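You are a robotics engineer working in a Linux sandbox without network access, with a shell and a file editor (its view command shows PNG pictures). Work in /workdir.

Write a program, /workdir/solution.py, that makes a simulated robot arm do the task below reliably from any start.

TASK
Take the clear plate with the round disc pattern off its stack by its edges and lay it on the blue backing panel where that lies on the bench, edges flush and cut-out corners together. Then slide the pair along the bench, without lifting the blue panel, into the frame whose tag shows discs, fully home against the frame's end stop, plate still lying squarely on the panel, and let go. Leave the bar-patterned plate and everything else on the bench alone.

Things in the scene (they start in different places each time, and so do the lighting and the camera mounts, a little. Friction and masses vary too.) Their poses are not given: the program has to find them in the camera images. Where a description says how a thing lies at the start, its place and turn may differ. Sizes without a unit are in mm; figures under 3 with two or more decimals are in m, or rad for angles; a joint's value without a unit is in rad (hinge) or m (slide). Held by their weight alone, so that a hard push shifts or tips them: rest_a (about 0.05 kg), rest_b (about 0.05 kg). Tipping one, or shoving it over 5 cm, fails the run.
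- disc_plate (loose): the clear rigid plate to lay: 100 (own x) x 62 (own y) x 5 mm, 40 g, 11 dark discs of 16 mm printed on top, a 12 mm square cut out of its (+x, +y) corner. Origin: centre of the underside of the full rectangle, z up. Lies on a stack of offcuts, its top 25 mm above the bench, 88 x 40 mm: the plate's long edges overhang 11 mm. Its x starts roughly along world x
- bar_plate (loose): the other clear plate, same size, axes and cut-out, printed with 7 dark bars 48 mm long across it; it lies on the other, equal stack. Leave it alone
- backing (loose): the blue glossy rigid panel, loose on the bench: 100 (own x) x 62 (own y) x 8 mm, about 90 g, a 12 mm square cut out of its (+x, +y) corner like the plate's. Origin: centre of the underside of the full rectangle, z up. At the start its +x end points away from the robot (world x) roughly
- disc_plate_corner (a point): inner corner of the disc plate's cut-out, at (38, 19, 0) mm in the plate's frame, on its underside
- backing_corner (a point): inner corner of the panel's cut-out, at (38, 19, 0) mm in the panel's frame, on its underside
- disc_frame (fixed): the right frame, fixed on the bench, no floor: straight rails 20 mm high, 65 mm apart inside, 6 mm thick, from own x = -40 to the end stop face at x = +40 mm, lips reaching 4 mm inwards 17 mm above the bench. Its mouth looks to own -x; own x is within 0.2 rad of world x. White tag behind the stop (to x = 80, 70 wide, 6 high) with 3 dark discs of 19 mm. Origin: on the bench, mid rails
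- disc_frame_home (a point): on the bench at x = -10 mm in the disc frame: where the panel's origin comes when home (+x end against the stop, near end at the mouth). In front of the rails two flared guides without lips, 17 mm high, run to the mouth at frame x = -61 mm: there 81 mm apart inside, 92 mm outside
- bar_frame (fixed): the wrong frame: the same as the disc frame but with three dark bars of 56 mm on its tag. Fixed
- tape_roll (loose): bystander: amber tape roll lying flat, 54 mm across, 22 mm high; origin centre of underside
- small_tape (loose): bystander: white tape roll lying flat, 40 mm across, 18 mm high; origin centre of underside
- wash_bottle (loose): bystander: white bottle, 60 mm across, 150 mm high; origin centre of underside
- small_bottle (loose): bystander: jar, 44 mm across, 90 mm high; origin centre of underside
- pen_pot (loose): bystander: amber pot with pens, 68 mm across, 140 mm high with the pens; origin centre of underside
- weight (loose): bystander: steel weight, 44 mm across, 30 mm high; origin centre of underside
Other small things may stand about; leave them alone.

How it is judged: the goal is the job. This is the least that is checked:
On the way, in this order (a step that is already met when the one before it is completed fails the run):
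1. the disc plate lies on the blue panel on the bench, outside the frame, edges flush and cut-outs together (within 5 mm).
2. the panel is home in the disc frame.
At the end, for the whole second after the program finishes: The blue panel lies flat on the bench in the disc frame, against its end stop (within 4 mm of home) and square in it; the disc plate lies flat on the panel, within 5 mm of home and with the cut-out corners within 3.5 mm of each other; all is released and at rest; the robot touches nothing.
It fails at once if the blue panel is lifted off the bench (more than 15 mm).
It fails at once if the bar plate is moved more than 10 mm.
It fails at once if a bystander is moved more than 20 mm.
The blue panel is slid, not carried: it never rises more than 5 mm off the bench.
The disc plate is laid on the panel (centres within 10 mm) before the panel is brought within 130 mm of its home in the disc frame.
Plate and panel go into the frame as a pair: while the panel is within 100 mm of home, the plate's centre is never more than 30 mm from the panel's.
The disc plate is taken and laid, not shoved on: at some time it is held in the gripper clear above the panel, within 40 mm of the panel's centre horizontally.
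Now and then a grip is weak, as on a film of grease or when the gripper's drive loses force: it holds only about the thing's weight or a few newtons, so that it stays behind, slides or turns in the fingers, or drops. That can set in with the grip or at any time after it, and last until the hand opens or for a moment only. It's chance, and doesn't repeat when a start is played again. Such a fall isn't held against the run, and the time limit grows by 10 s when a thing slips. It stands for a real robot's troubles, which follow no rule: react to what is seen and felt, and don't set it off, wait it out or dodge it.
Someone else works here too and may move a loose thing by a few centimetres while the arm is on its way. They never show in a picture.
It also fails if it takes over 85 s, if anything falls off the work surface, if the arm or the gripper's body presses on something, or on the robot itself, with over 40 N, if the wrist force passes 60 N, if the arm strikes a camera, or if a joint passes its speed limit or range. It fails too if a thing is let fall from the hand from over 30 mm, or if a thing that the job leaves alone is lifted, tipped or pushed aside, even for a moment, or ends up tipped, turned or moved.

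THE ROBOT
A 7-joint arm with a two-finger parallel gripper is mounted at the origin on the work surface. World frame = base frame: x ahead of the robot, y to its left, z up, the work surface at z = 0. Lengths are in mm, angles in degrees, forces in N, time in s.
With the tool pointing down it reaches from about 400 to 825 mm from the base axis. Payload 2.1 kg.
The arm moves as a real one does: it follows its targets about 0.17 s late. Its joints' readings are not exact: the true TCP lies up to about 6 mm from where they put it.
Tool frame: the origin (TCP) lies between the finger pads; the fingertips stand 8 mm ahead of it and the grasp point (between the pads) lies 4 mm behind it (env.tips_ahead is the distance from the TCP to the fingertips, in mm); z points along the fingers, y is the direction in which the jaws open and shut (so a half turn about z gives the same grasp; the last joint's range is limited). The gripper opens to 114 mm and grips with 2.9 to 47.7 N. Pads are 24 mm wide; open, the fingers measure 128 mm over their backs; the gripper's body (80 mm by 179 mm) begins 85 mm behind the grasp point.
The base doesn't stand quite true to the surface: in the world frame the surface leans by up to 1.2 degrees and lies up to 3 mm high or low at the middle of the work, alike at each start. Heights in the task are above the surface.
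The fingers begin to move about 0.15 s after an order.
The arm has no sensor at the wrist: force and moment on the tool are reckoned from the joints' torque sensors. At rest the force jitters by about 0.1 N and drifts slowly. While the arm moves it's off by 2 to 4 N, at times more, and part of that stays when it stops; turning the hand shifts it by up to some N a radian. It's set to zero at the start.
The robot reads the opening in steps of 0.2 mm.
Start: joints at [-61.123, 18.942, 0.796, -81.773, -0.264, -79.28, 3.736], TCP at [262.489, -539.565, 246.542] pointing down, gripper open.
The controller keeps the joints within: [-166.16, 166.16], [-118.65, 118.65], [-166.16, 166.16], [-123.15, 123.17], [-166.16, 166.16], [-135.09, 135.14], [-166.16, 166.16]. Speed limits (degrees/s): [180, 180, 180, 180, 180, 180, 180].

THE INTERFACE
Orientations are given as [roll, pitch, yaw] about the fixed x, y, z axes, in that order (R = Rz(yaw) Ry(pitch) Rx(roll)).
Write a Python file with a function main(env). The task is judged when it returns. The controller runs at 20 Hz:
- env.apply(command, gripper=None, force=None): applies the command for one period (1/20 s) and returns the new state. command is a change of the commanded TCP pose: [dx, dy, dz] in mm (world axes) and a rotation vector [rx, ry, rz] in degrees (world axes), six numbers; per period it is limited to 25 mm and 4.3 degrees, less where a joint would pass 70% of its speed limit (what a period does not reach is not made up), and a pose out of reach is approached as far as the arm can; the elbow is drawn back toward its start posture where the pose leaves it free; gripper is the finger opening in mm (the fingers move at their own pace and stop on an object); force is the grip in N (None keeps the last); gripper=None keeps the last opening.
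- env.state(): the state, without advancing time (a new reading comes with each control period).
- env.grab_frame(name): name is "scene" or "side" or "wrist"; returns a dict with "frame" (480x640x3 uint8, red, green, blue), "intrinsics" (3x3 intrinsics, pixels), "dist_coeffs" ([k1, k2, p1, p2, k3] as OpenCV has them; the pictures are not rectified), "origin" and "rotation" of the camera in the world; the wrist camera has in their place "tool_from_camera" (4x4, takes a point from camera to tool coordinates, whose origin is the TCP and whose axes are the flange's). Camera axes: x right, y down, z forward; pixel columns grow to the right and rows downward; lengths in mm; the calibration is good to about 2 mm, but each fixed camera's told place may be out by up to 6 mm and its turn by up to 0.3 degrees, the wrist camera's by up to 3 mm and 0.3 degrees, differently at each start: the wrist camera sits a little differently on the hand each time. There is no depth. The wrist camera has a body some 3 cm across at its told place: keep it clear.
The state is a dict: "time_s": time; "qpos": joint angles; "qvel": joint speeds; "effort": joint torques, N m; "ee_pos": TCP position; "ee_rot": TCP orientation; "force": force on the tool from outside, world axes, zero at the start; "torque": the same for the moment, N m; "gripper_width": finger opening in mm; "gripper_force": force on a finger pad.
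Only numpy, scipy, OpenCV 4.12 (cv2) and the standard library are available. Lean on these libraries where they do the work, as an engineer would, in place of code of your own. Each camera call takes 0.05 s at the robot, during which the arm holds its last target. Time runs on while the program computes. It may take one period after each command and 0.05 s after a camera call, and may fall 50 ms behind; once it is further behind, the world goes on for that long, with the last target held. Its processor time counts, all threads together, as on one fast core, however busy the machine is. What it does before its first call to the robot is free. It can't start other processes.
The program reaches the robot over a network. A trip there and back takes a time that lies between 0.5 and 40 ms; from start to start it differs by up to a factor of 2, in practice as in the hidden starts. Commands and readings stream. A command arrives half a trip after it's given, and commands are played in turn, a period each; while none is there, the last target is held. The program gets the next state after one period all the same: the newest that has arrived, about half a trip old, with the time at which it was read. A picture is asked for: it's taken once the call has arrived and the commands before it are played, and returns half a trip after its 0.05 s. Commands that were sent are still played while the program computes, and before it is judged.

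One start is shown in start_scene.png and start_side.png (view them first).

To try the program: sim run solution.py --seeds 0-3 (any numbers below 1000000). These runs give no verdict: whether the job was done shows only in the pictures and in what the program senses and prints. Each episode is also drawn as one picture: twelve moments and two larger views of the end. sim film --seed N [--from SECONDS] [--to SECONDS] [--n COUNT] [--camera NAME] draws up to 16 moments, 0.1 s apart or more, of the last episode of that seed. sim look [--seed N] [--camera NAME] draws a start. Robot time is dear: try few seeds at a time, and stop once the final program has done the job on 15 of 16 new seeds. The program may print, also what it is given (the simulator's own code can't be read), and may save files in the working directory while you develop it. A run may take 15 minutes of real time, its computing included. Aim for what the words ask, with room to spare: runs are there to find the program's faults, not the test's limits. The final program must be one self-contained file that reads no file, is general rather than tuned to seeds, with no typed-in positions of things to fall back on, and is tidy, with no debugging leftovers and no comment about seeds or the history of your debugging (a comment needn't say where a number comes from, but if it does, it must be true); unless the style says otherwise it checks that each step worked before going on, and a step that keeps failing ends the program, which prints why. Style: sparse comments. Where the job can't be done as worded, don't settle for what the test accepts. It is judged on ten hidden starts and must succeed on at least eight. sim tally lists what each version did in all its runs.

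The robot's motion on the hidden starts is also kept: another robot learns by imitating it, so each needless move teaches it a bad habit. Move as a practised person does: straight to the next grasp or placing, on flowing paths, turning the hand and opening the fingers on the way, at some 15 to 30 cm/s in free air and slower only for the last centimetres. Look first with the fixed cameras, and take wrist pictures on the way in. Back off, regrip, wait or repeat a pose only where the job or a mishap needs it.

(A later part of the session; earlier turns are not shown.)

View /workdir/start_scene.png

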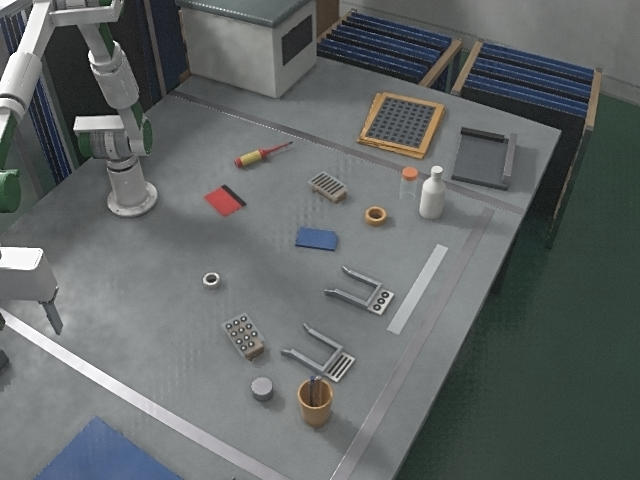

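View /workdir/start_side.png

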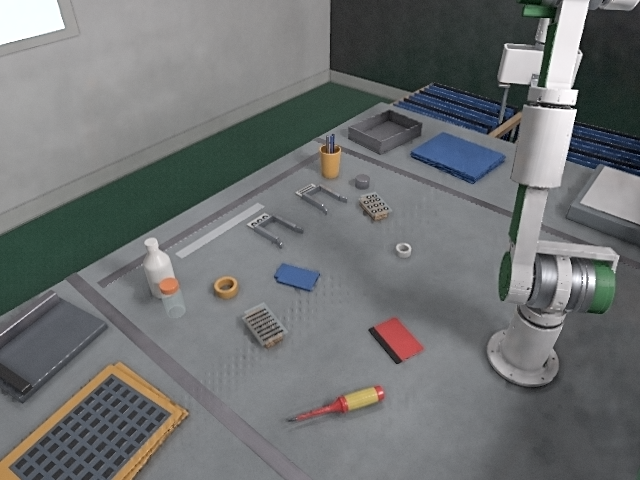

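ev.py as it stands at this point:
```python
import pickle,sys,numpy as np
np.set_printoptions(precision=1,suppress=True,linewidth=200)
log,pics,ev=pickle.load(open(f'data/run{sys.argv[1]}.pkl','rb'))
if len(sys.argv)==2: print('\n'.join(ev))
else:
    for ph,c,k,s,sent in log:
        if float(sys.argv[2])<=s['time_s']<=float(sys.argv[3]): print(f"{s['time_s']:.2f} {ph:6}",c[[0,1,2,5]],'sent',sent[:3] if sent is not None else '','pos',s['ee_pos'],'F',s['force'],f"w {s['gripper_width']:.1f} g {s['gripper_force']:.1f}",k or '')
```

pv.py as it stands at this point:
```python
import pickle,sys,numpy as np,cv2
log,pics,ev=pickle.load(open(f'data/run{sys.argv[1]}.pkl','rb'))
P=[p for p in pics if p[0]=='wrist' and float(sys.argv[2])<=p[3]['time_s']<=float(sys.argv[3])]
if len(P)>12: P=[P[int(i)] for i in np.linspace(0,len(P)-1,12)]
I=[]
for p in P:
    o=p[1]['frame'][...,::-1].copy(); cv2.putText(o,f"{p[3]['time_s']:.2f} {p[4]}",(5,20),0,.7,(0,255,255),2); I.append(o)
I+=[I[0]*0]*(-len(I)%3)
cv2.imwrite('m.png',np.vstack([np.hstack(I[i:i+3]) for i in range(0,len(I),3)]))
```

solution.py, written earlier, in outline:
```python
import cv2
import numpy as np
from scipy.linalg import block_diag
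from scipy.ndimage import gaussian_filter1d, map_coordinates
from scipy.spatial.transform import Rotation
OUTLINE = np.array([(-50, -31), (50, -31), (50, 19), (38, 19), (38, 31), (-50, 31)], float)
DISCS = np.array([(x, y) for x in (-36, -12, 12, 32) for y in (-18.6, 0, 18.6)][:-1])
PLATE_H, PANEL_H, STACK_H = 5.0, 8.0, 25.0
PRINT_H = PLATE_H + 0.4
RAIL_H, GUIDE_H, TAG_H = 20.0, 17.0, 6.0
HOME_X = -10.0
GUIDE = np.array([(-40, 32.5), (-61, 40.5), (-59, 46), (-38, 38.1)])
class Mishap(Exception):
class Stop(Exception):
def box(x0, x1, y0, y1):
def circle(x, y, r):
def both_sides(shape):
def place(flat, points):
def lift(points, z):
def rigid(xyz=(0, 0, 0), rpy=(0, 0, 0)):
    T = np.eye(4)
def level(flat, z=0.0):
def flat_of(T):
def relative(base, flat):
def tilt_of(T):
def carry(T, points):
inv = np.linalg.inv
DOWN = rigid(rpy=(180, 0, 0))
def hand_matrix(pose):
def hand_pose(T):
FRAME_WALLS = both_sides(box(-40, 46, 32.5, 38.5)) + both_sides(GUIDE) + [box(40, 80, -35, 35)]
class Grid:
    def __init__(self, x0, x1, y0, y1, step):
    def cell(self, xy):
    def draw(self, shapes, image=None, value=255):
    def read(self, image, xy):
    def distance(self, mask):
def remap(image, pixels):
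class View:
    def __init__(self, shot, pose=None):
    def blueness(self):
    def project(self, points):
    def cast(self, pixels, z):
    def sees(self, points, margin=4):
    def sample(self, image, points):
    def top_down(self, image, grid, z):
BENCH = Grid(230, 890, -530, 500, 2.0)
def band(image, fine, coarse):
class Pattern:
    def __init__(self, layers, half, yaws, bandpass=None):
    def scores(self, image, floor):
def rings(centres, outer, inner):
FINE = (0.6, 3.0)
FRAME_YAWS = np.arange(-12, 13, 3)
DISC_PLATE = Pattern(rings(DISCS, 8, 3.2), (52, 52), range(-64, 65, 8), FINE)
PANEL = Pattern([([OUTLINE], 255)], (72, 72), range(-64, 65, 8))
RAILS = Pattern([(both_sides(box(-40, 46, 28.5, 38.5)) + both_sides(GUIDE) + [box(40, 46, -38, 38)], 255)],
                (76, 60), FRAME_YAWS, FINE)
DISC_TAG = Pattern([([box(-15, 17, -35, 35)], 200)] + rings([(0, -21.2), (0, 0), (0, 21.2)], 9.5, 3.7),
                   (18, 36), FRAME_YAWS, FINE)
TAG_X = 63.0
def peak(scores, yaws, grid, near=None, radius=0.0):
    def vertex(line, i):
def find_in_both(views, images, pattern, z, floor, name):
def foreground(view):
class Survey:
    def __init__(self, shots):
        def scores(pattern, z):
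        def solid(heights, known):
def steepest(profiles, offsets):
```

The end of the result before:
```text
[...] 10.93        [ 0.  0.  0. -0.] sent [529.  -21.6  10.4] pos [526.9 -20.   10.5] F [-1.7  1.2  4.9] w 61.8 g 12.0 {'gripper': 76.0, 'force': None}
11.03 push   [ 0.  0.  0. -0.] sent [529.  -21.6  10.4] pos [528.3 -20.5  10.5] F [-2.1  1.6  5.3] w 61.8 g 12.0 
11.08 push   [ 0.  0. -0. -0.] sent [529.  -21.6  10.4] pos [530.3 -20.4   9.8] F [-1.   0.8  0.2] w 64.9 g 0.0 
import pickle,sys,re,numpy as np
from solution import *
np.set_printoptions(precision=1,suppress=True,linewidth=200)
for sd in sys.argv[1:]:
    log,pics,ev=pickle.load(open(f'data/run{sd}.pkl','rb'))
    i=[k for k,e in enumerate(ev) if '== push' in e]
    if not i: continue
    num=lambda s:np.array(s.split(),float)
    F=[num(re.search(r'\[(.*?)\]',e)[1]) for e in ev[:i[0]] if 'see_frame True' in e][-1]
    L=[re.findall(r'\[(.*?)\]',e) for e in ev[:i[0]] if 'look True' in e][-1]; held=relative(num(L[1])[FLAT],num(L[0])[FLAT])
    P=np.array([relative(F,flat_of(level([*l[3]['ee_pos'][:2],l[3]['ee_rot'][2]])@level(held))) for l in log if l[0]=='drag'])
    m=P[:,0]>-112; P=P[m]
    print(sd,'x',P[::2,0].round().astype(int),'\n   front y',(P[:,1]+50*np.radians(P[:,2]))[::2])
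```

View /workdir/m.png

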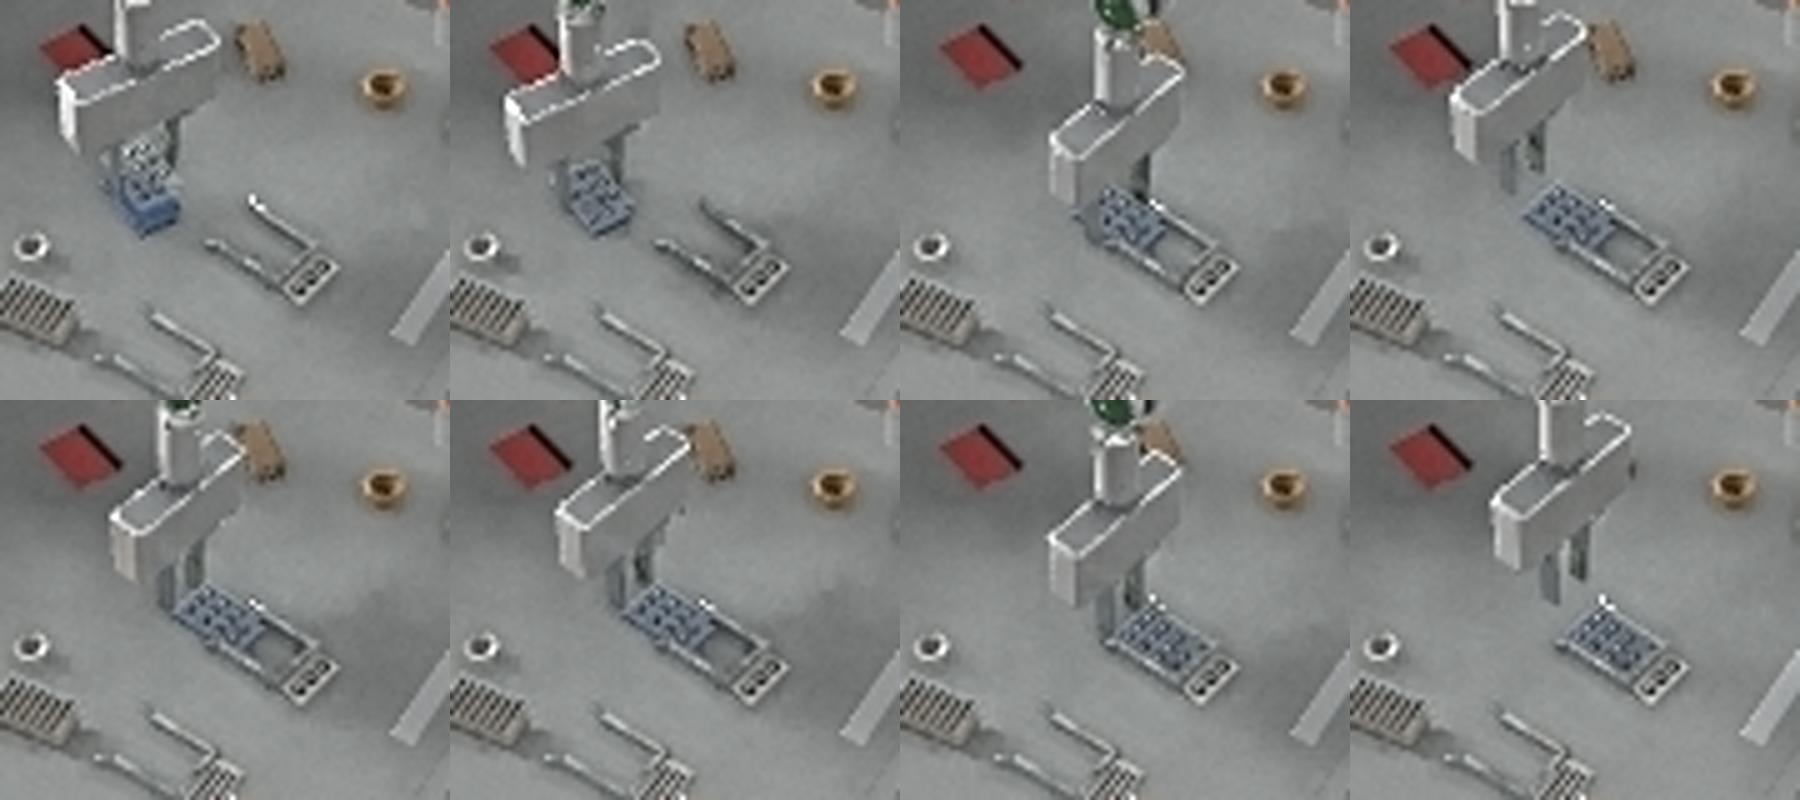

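```bash
cd /workdir && cat > m112.py <<'E'
import cv2,numpy as np,pickle
from solution import *
log,pics,ev=pickle.load(open('data/run112.pkl','rb'))
sc=[p for p in pics if p[0]=='scene']; sd=[p for p in pics if p[0]=='side']
S=Survey([sc[0][1],sd[0][1]]); v=View(sc[0][1])
im=cv2.imread('pics/film_72_112.png')
g=Grid(-150,100,-60,60,0.25); T=[]
for r,c in ((1,2),(1,3),(2,0),(2,1),(2,2),(2,3)):
    t=im[r*225:r*225+225,c*300:c*300+300]
    px=(v.project(lift(place(S.frame,g.xy.reshape(-1,2)),13.0)).reshape(*g.shape,2)+.5)*300/640-.5
    o=cv2.remap(t,px.astype(np.float32),None,cv2.INTER_LANCZOS4)[::-1].copy()
    for x in range(-140,100,20): cv2.line(o,(int((x+150)*4),0),(int((x+150)*4),25),(0,255,255)); cv2.putText(o,str(x),(int((x+150)*4)-12,40),0,.45,(0,255,255))
    T.append(o)
cv2.imwrite('m.png',np.vstack([np.hstack(T[i:i+2]) for i in (0,2,4)]))
E
python3 m112.py; python3 ev.py 112 10.9 13.9
```

View /workdir/m.png

```text
10.93        [ 0.  0.  0. -0.] sent [529.  -21.6  10.4] pos [526.9 -20.   10.5] F [-1.7  1.2  4.9] w 61.8 g 12.0 {'gripper': 76.0, 'force': None}
11.03 push   [ 0.  0.  0. -0.] sent [529.  -21.6  10.4] pos [528.3 -20.5  10.5] F [-2.1  1.6  5.3] w 61.8 g 12.0 
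11.08 push   [ 0.  0. -0. -0.] sent [529.  -21.6  10.4] pos [530.3 -20.4   9.8] F [-1.   0.8  0.2] w 64.9 g 0.0 
11.13 push   [-0.1  0.  -0.   0. ] sent [529.  -21.6  10.4] pos [530.5 -20.5   9.6] F [0.  1.  0.7] w 70.2 g 0.0 
11.18 push   [-0.5  0.1 -0.   0. ] sent [528.9 -21.6  10.4] pos [529.9 -20.9   9.5] F [0.1 1.  0.4] w 74.1 g 0.0 
11.23 push   [-1.3  0.2 -0.   0. ] sent [528.4 -21.5  10.4] pos [529.5 -21.2   9.5] F [0.  1.2 0.6] w 75.3 g 0.0 
11.28 push   [-2.3  0.4  0.   0. ] sent [527.1 -21.3  10.4] pos [529.4 -21.6   9.5] F [0.6 1.5 0.2] w 75.7 g 0.0 
11.33 push   [-3.5  0.6  0.   0. ] sent [524.8 -20.9  10.4] pos [529.3 -22.1   9.6] F [0.4 1.2 0.4] w 75.9 g 0.0 
11.38 push   [-4.7  0.8  0.   0. ] sent [521.3 -20.3  10.4] pos [528.3 -22.6   9.4] F [0.5 1.2 0.8] w 75.9 g 0.0 
11.43 push   [-5.6  0.9  0.   0. ] sent [516.6 -19.6  10.4] pos [525.6 -22.4   9.2] F [0.8 0.2 0.5] w 75.9 g 0.0 
11.48 push   [-6.3  1.   0.   0. ] sent [511.  -18.6  10.4] pos [522.  -21.6   9.2] F [0.6 0.3 0.1] w 76.1 g 0.0 
11.53 push   [-6.6  1.1  0.   0. ] sent [504.7 -17.6  10.4] pos [517.4 -20.7   9.4] F [1.3 0.1 0.6] w 76.1 g 0.0 
11.58 push   [-6.5  1.1  0.   0. ] sent [498.1 -16.5  10.4] pos [512.1 -19.6   9.6] F [ 0.  -0.   0.2] w 76.1 g 0.0 
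11.63 push   [-5.9  1.   0.   0. ] sent [491.7 -15.5  10.4] pos [506.4 -18.5   9.8] F [0.7 0.7 0.1] w 76.1 g 0.0 
11.68 push   [-5.   0.8  0.   0. ] sent [485.8 -14.5  10.4] pos [500.4 -17.4   9.9] F [-0.8  0.8  0.9] w 76.1 g 0.0 
11.73 push   [-3.9  0.6  0.   0. ] sent [480.7 -13.7  10.4] pos [494.5 -16.3  10. ] F [0.3 0.7 0.2] w 76.1 g 0.0 
11.78 push   [-2.7  0.4  0.   0. ] sent [476.8 -13.   10.4] pos [489.  -15.3  10.1] F [ 0.9 -0.8  0.4] w 76.1 g 0.0 
11.83 push   [-1.6  0.3  0.   0. ] sent [474.1 -12.6  10.4] pos [484.1 -14.4  10.2] F [ 1.  -0.1  1.3] w 76.1 g 0.0 {'gripper': 40.0, 'force': None}
11.88 push   [-0.7  0.1  0.   0. ] sent [472.5 -12.3  10.4] pos [479.6 -13.5  10.3] F [1.  0.4 0.6] w 76.1 g 0.0 
11.93 push   [-0.2  0.   0.   0. ] sent [471.7 -12.2  10.4] pos [475.3 -12.6  10.4] F [ 0.5 -1.   0.1] w 76.1 g 0.0 
11.98 push   [-0.  0.  0.  0.] sent [471.6 -12.2  10.4] pos [473.2 -11.7  10.3] F [ 0.3 -0.3  0.8] w 73.8 g 0.0 
12.03 push   [0. 0. 0. 0.] sent [471.6 -12.2  10.4] pos [472.5 -11.2  10.4] F [ 0.8  0.1 -0.5] w 68.5 g 0.0 
12.08 push   [ 0. -0.  0.  0.] sent [471.6 -12.2  10.4] pos [471.9 -11.4  10.4] F [ 1.   0.5 -0.1] w 62.4 g 0.0 
12.13 push   [ 0.2 -0.   0.   0. ] sent [471.6 -12.2  10.4] pos [471.6 -11.6  10.4] F [0.7 0.3 0.1] w 55.9 g 0.0 
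12.18 push   [ 0.6 -0.1  0.   0. ] sent [471.8 -12.2  10.4] pos [471.5 -11.7  10.4] F [0.7 0.6 0.4] w 49.2 g 0.0 
12.23 push   [ 1.1 -0.2  0.   0. ] sent [472.4 -12.3  10.4] pos [471.6 -11.8  10.4] F [0.4 0.5 0.2] w 43.5 g 0.0 
12.28 push   [ 1.8 -0.2  0.   0. ] sent [473.6 -12.4  10.4] pos [472.  -12.   10.4] F [ 0.4  0.5 -0.3] w 41.2 g 0.0 
12.33 push   [ 2.5 -0.3  0.   0. ] sent [475.4 -12.7  10.4] pos [472.6 -12.2  10.4] F [-0.3  0.5 -0.6] w 40.4 g 0.0 
12.38 push   [ 3.2 -0.4  0.   0. ] sent [477.9 -13.   10.4] pos [473.  -12.3  10.6] F [-0.8  0.8 -0.7] w 40.2 g 0.0 
12.43 push   [ 3.8 -0.5  0.   0. ] sent [481.  -13.4  10.4] pos [473.5 -12.3  10.7] F [-1.7  0.9 -0.1] w 40.0 g 0.0 
12.48 push   [ 4.3 -0.6  0.   0. ] sent [484.8 -13.9  10.4] pos [476.4 -12.3  10.8] F [-2.3  0.7 -0.1] w 40.0 g 0.0 
12.53 push   [ 4.7 -0.6  0.   0. ] sent [489.2 -14.5  10.4] pos [479.4 -12.7  10.9] F [-1.7  0.9  0.5] w 40.0 g 0.2 
12.58 push   [ 4.9 -0.7  0.   0. ] sent [493.9 -15.2  10.4] pos [483.4 -13.4  10.8] F [-0.9  0.4  0.5] w 40.0 g 0.2 
12.63 push   [ 5.  -0.7  0.   0. ] sent [498.8 -15.8  10.4] pos [487.8 -14.3  10.9] F [-0.9  0.   1.1] w 40.0 g 0.2 
12.68 push   [ 5.  -0.7  0.   0. ] sent [503.8 -16.5  10.4] pos [492.4 -15.3  10.8] F [-1.9 -0.4  0.9] w 40.0 g 0.2 
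12.73 push   [ 4.9 -0.7  0.   0. ] sent [508.7 -17.2  10.4] pos [497.1 -16.2  10.7] F [-0.9  0.6  0.3] w 40.0 g 0.2 
12.78 push   [ 4.7 -0.6  0.   0. ] sent [513.7 -17.8  10.4] pos [502.  -16.9  10.6] F [-1.6  0.2 -0. ] w 40.0 g 0.2 
12.83 push   [ 4.4 -0.6  0.   0. ] sent [518.4 -18.5  10.4] pos [507.  -17.6  10.5] F [-1.3  1.1  0.4] w 40.0 g 0.2 
12.88 push   [ 3.9 -0.5  0.   0. ] sent [522.8 -19.1  10.4] pos [511.8 -18.2  10.5] F [-1.4  0.   0.3] w 40.0 g 0.2 
12.93 push   [ 3.2 -0.4  0.   0. ] sent [526.6 -19.6  10.4] pos [516.5 -18.8  10.4] F [-1.1  0.5 -0.2] w 40.0 g 0.2 
12.98 push   [ 2.5 -0.3  0.   0. ] sent [529.9 -20.   10.4] pos [520.8 -19.4  10.4] F [-1.4 -0.4  1.2] w 40.0 g 0.2 
13.03 push   [ 1.8 -0.2  0.   0. ] sent [532.4 -20.3  10.4] pos [524.6 -20.   10.3] F [-0.3  0.2  0.8] w 40.0 g 0.2 
13.08 push   [ 1.2 -0.2  0.   0. ] sent [534.2 -20.6  10.4] pos [527.8 -20.4  10.3] F [-0.7 -0.2  0.2] w 40.0 g 0.2 
13.13 push   [ 0.6 -0.1  0.   0. ] sent [535.4 -20.8  10.4] pos [530.5 -20.8  10.3] F [-0.7 -1.   0.4] w 40.0 g 0.2 
13.18 feel   [ 0.6 -0.1  0.   0. ] sent [536.  -20.8  10.4] pos [532.5 -21.   10.3] F [-1.  -0.5  0.1] w 40.0 g 0.2 
13.23 feel   [ 0.7 -0.1  0.   0. ] sent [536.7 -20.9  10.4] pos [533.9 -21.2  10.3] F [-1.4 -0.1  0.7] w 40.0 g 0.2 
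13.28 feel   [ 0.6 -0.1  0.   0. ] sent [537.3 -21.   10.4] pos [535.  -21.3  10.3] F [-1.2 -0.6  0.7] w 40.0 g 0.2 
13.33 feel   [ 0.6 -0.1  0.   0. ] sent [538.  -21.1  10.4] pos [535.9 -21.4  10.3] F [-1.2  0.2  0.4] w 40.0 g 0.2 
13.38 feel   [ 0.6 -0.1  0.   0. ] sent [538.6 -21.2  10.4] pos [536.7 -21.5  10.3] F [-0.9  0.4  0.2] w 40.0 g 0.2 
13.43 feel   [ 0.6 -0.1  0.   0. ] sent [539.2 -21.3  10.4] pos [537.4 -21.5  10.3] F [-1.3  0.3  0.1] w 40.0 g 0.5 
13.48 feel   [ 0.6 -0.1  0.   0. ] sent [539.8 -21.4  10.4] pos [537.4 -21.5  10.3] F [-2.4  0.6  1.3] w 40.0 g 0.9 
13.53 feel   [ 0.6 -0.1  0.   0. ] sent [540.5 -21.4  10.4] pos [537.4 -21.5  10.3] F [-3.7  0.7  2.6] w 40.0 g 1.4 
13.58 feel   [ 0.6 -0.1  0.   0. ] sent [541.1 -21.5  10.4] pos [537.5 -21.5  10.3] F [-4.8  0.7  3.6] w 40.0 g 2.1 
13.63 push   [-4.3  0.6  0.   0. ] sent [541.7 -21.6  10.4] pos [537.5 -21.5  10.3] F [-6.5  0.4  5. ] w 40.0 g 2.8 
13.68 push   [-0.9  0.1  0.   0. ] sent [537.4 -21.   10.4] pos [537.5 -21.5  10.2] F [-6.7  0.5  4.9] w 40.0 g 2.8 
13.73 push   [-1.8  0.2  0.   0. ] sent [536.5 -20.9  10.4] pos [537.5 -21.5  10.2] F [-6.8  0.4  5.2] w 40.0 g 2.8 
13.78 push   [-2.2  0.3  0.5  0. ] sent [534.7 -20.7  10.4] pos [537.5 -21.5  10. ] F [-5.7  0.5  4.8] w 40.0 g 2.3 
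13.83 push   [-1.8  0.2  1.6  0. ] sent [532.5 -20.4  10.9] pos [537.5 -21.5   9.8] F [-4.  -0.   3.2] w 40.0 g 1.4 
13.88 push   [-0.9  0.1  3.2  0. ] sent [530.7 -20.1  12.5] pos [537.4 -21.3   9.9] F [-1.3  0.1 -0.3] w 40.0 g 0.0
```

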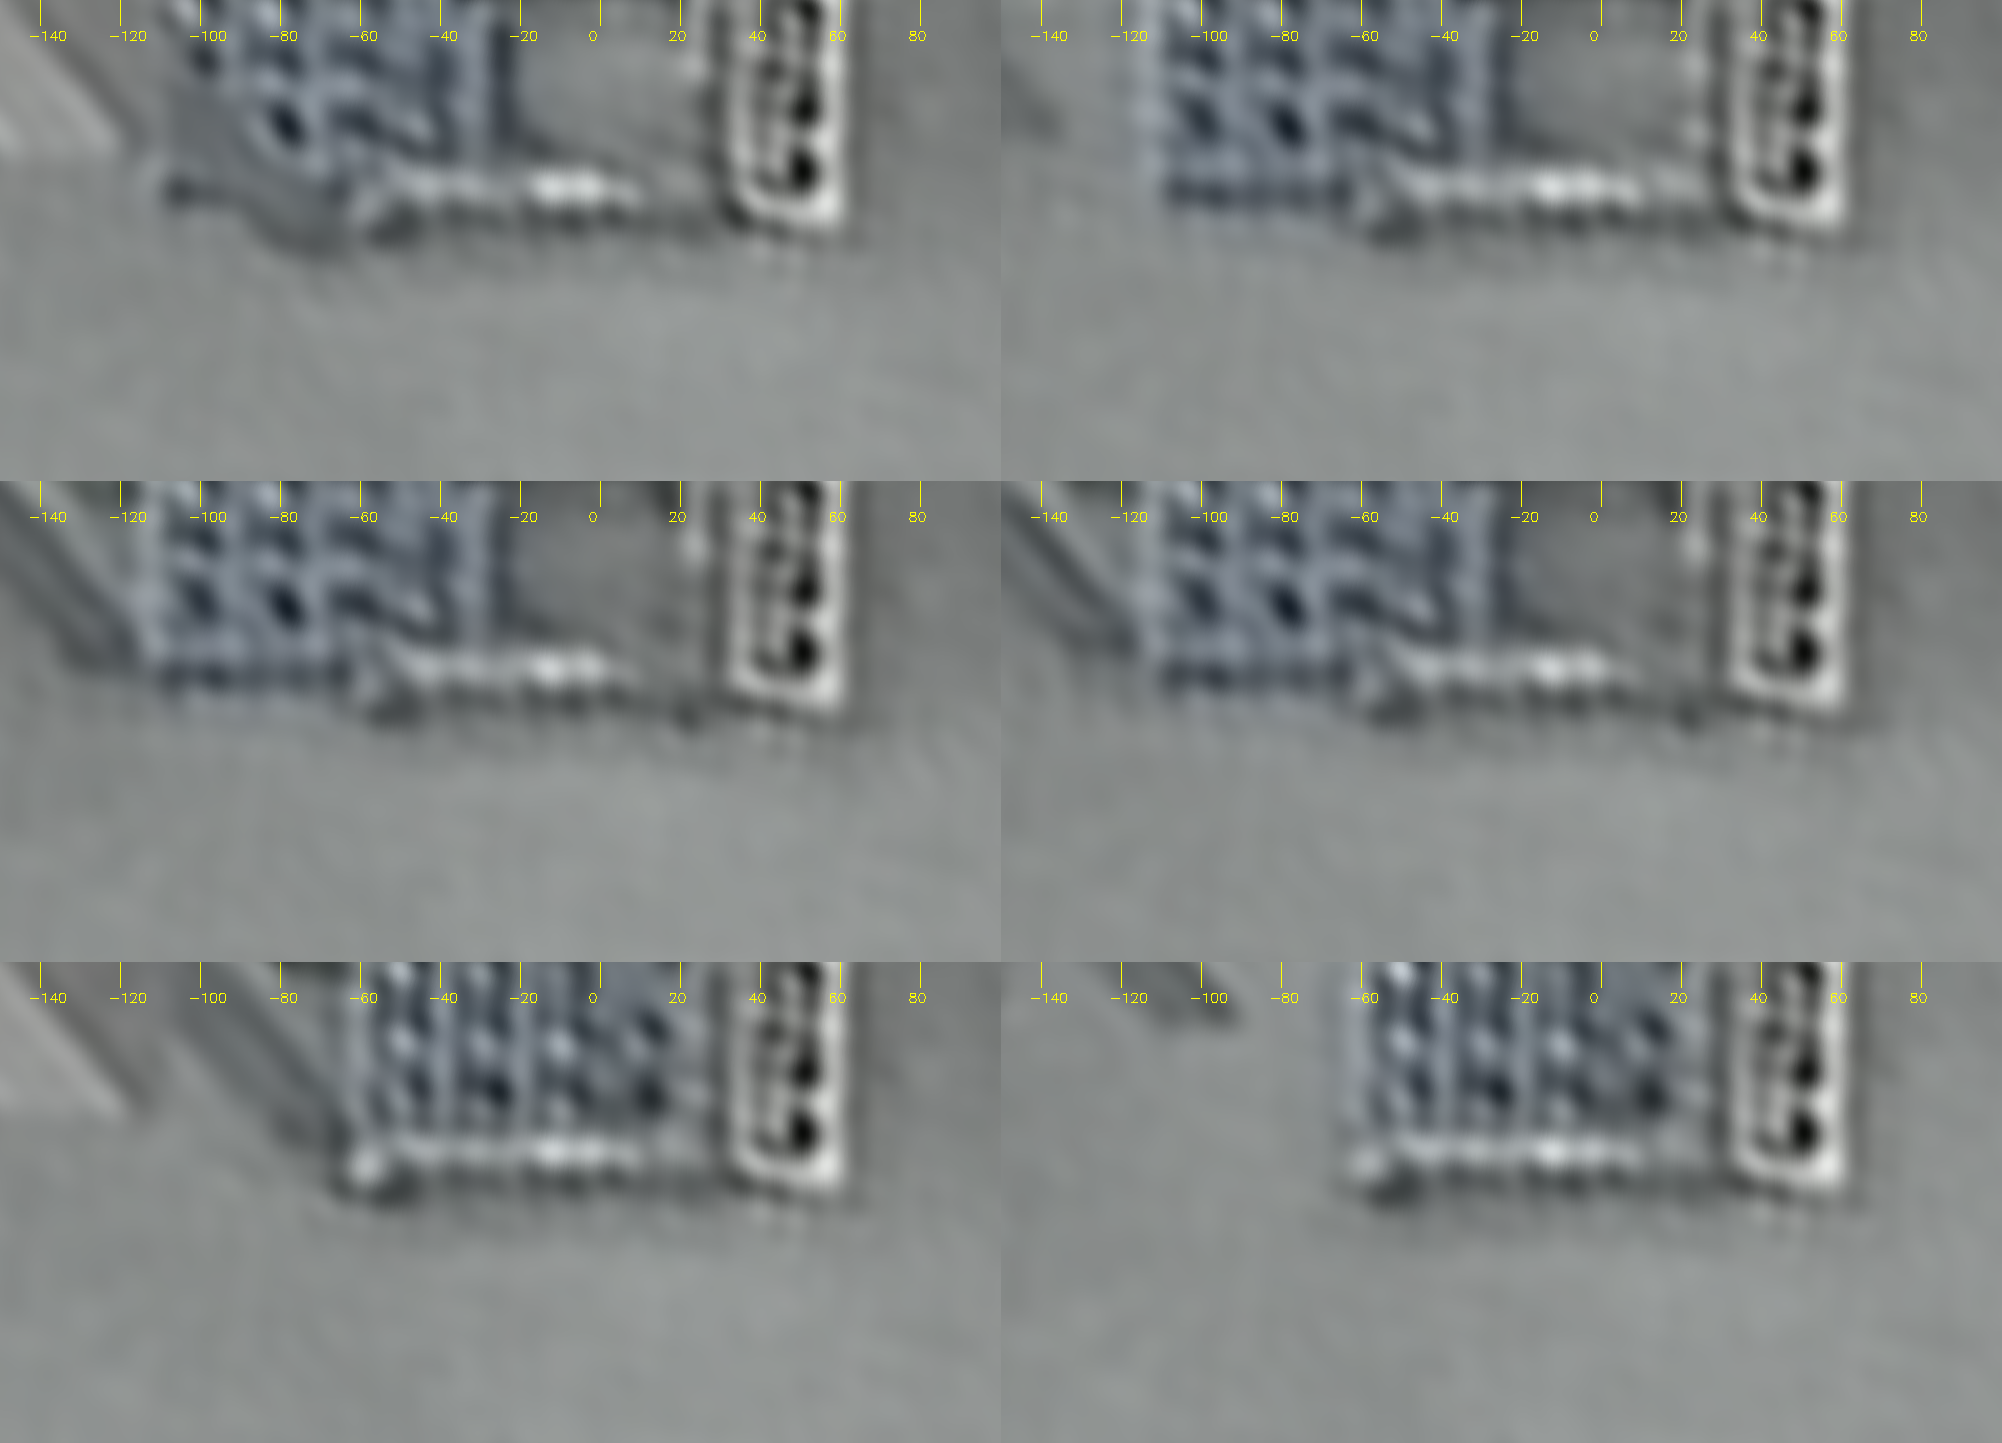

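```bash
cd /workdir && sim film --seed 112 --from 11.9 --to 15.2 --n 12 --camera scene; ls -t pics | head -3; python3 -c "
import cv2,glob,os
for f in sorted(glob.glob('pics/*112*'),key=os.path.getmtime): print(f,cv2.imread(f).shape)"
```

```text
picture: /workdir/pics/part_0_112.png
part_0_112.png
film_77_112.png
film_76_119.png
pics/film_72_112.png (1125, 1200, 3)
pics/film_77_112.png (1125, 1200, 3)
pics/part_0_112.png (675, 1200, 3)
```

```bash
cd /workdir && python3 - <<'E'
import cv2,numpy as np
a=cv2.imread('pics/film_72_112.png'); b=cv2.imread('pics/part_0_112.png')
def t(im,r,c): return cv2.resize(im[r*225+100:r*225+140,c*300+120:c*300+175],None,fx=12,fy=12,interpolation=cv2.INTER_NEAREST)
cv2.imwrite('m.png',np.vstack([np.hstack([t(a,1,2),t(a,1,3),t(a,2,0)]),np.hstack([t(b,0,0),t(b,0,1),t(b,0,2)])]))
E
```

View /workdir/m.png

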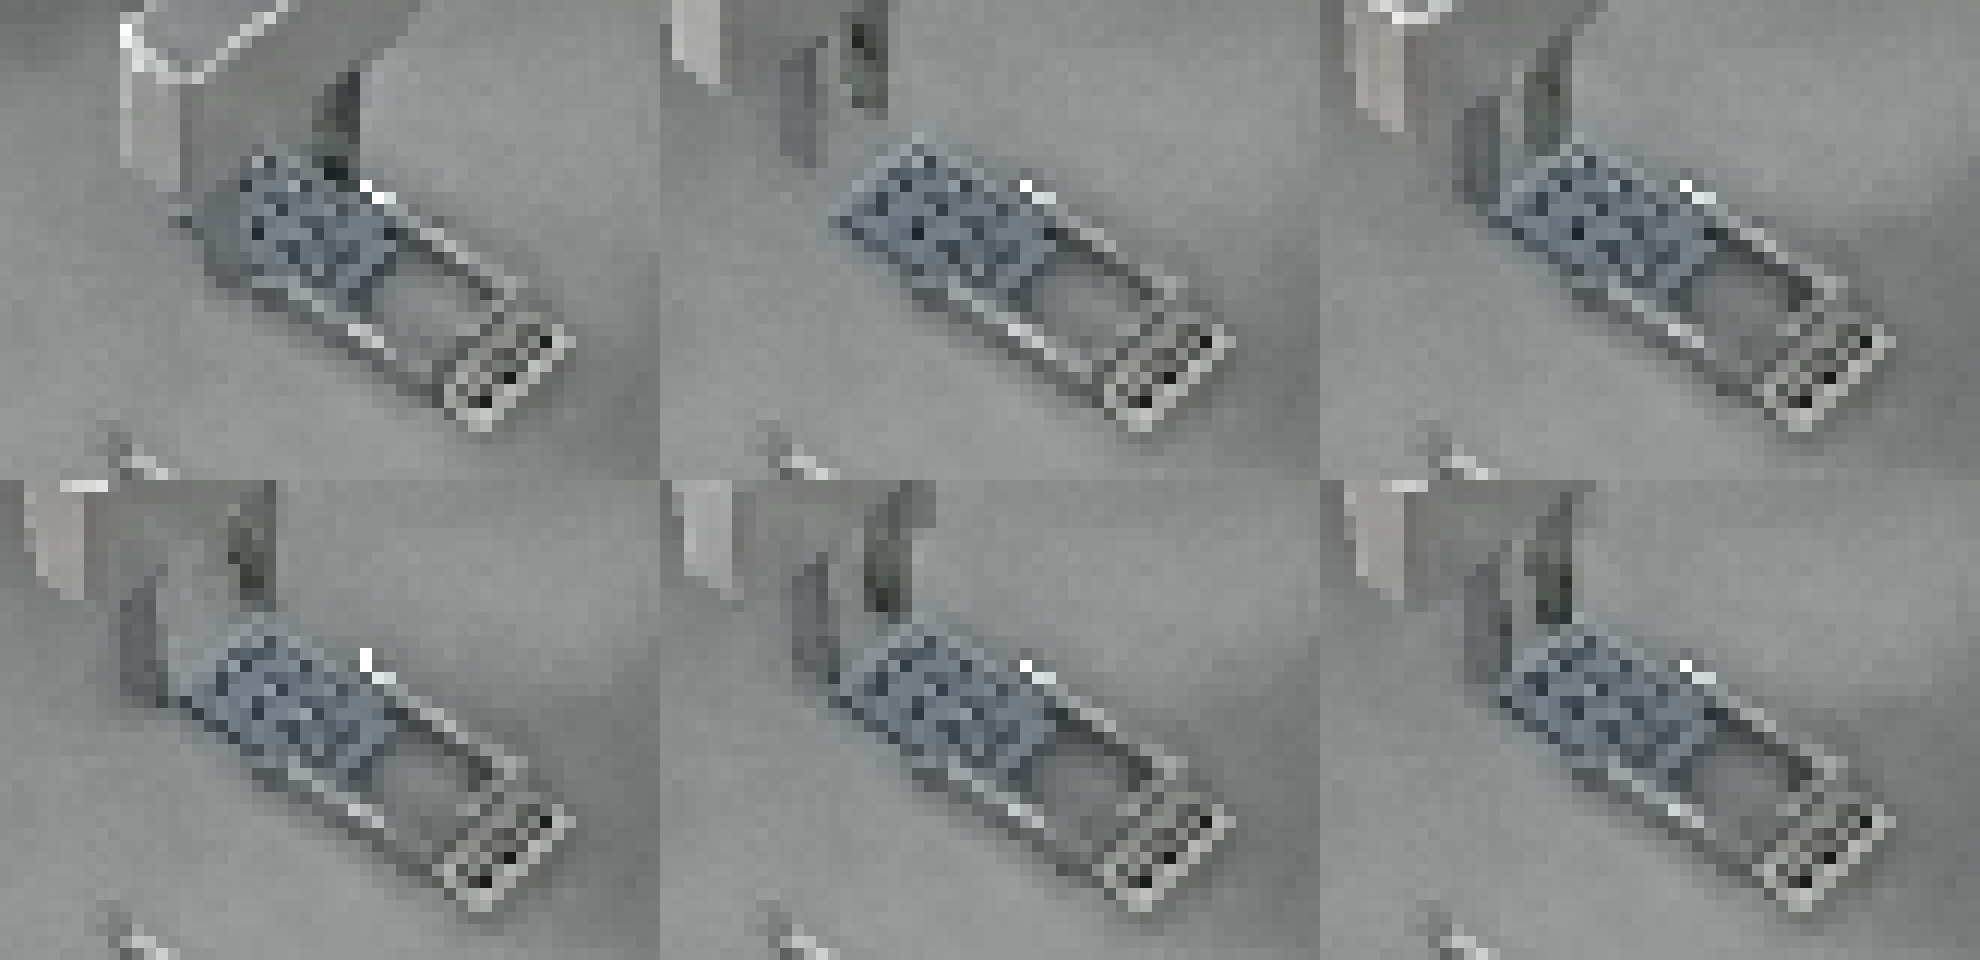

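```bash
cd /workdir && cat > dt7.py <<'E'
import pickle,glob,numpy as np,cv2
from solution import *
np.set_printoptions(precision=1,suppress=True,linewidth=200)
rng=np.random.default_rng(0)
def noisy(sh,s=2.5):
    sh=dict(sh); im=sh['frame'].astype(np.float32); sh['frame']=np.clip(im*rng.uniform(.93,1.07)+rng.normal(0,s,im.shape),0,255).astype(np.uint8); return sh
for f in sorted(glob.glob('data/run*.pkl')):
    log,pics,ev=pickle.load(open(f,'rb'))
    W=[p for p in pics if p[0]=='wrist']
    R=[mount_error(noisy(W[0][1]),W[0][2]['gripper_width'],8.0) for _ in range(20)]
    ok=np.array([r for r in R if r is not None])
    later=[mount_error(p[1],p[3]['gripper_width'],8.0) for p in W[1:] if p[3]['gripper_width']>75]
    print(f[8:-4],len(ok),np.median(ok,0) if len(ok) else None,np.ptp(ok,axis=0) if len(ok) else None,'later',*later)
E
python3 dt7.py; python3 pv.py 112 0 15
```

View /workdir/m.png

```text
0 20 [ 0.9 -0.6  0.2] [0.1 0.1 0.3] later [ 0.2 -0.   2.3] [ 0.6 -0.6  0.3] [ 1.  -0.6  0.3] [ 1.  -0.6  0.1]
1 20 [0.1 2.2 0.7] [0.3 0.2 0.9] later [ 0.6  2.3 -0.5] [ 0.4  2.3 -0.6] None None
10 20 [ 0.8  2.3 -1.8] [0.1 0.1 0.3] later None [ 1.1  2.1 -2.4] [ 1.   2.1 -2.3] [ 2.1  2.  -5. ] [ 1.   2.1 -2.2] None [ 1.   2.1 -2.4] [ 1.   2.1 -2.4]
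102 20 [-2.   0.5 -2.9] [0.1 0.1 0.2] later [-1.9  0.5 -3.2] None [-1.9  0.5 -3.4] [-2.   0.5 -3.2] [-1.7  0.4 -3.1] [-1.9  0.5 -3.1] [-2.   0.5 -3.1] [-1.9  0.5 -3.1] [-2.   0.5 -3.1] [-1.9  0.5 -3.1] None [-1.9  0.5 -3.2]
104 20 [0.5 0.9 0.3] [0.2 0.2 0.4] later [ 0.7  0.9 -0.1] [ 0.7  0.9 -0.1] [0.7 0.9 0. ]
11 20 [ 1.5 -1.  -1. ] [0.1 0.1 0.2] later [ 1.9 -0.9 -2.1] None [ 1.9 -1.  -2.1] [ 1.9 -1.  -2. ] [ 1.9 -1.  -2. ]
112 9 [-1.7 -1.5  1. ] [0.1 0.1 0.2] later None [-1.2 -1.6 -0.5] [-1.2 -1.6 -0.5] [-1.7 -1.2  1. ]
12 20 [-1.7  0.6  1.6] [0.2 0.1 0.3] later [-1.7  0.5  1.4] [-1.7  0.5  1.3] [-1.7  0.5  1.4] None None [-1.7  0.5  1.5] [-1.8  0.5  1.6] [-1.8  0.5  1.5]
13 20 [-0.9 -1.5  1.1] [0.3 0.1 0.5] later [-0.8 -1.5  0.9] None [-0.8 -1.5  0.8] [-0.8 -1.5  0.8]
14 20 [ 0.4 -0.5  0.1] [0.1 0.1 0.4] later [ 0.6 -0.4 -0.4] [ 0.5 -0.4 -0.1] [ 0.4 -0.4 -0.1] [ 1.8 -0.7 -3.7] [ 0.5 -0.4 -0.2] [ 0.4 -0.5 -0. ]
15 20 [-0.8  3.   1.5] [0.5 0.  0.2] later [-0.8  3.   1. ] [-0.9  3.   1.1] [-0.8  3.   1. ] [-0.9  3.   1.1] [-0.9  3.   1.1]
18 20 [ 0.7 -0.4  2.1] [0.2 0.1 0.3] later [ 0.9 -0.3  1.3] [ 0.9 -0.3  1.2] [ 0.8 -0.3  1.4] [ 2.4 -0.6 -2.6] [ 0.8 -0.3  1.4] [ 0.8 -0.3  1.3]
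19 18 [-0.6  1.7  0. ] [0.5 0.3 1.2] later None None [-0.1  1.7 -1. ] [-0.1  1.7 -1.1]
2 20 [ 1.1 -0.6 -0.2] [0.1 0.  0.3] later [ 1.5 -0.4 -1.1] [ 1.5 -0.4 -1.1] [ 1.4 -0.4 -1. ]
25 20 [ 0.4  2.2 -0.2] [0.2 0.1 0.3] later [ 0.8  2.2 -0.2] [ 0.8  2.2 -0.3] [ 0.5  2.2 -0.2] [ 0.4  2.2 -0.2]
28 9 [-1.6  2.8  2.5] [1.5 1.5 3.6] later [-2.2  1.3 -2. ] [-2.3  1.3 -2. ] None
3 20 [-1.1  0.1  1.2] [0.1 0.1 0.3] later [-0.9  0.2  0.8] None [-1.   0.2  0.8] [-0.9  0.2  0.7]
35 20 [ 0.6 -0.4 -1.7] [0.2 0.1 0.2] later [ 1.  -0.3 -2.5] [ 1.  -0.3 -2.5] [ 0.9 -0.3 -2.5] [ 0.9 -0.3 -2.4]
4 20 [-1.6  0.2 -2.2] [0.3 0.2 0.8] later [-1.2  0.1 -3.1] [-1.2  0.1 -3.2] [-1.2  0.1 -3.1] [-2.9  1.6 -0.5] [-1.2  0.1 -3.2] [-1.2  0.1 -3.1] [-1.4  0.1 -2.7] [-1.3  0.1 -2.9]
41 20 [-2.2  0.1  1.8] [0.1 0.1 0.2] later [-2.1  0.1  1.8] [-2.1  0.1  1.7] [-2.1  0.1  1.8]
5 20 [-2.8 -0.6 -1.7] [0.2 0.  0.2] later [-2.8 -0.5 -1.8] [-2.9 -0.6 -1.7] [-3.  -0.5 -1.5] [-3.  -0.6 -1.2]
7 20 [-0.8  1.   0.8] [0.2 0.1 0.4] later [-0.4  0.9 -0. ] [-0.5  0.9  0.2] [-0.5  0.9  0.1]
8 20 [-0.4  0.9  0.9] [0.1 0.1 0.3] later [ 0.2  1.1 -0.2] None [ 0.2  1.1 -0.1]
9 20 [-1.1 -1.2  0.8] [0.5 0.3 1.2] later [-0.6 -1.1 -0.3] [-0.5 -1.  -0.7] [-0.4 -1.  -0.8] [-0.3 -1.  -1.2] [-0.5 -1.4 -2.6] [-0.8 -1.1  0.4] [-0.8 -1.1  0.4]
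```

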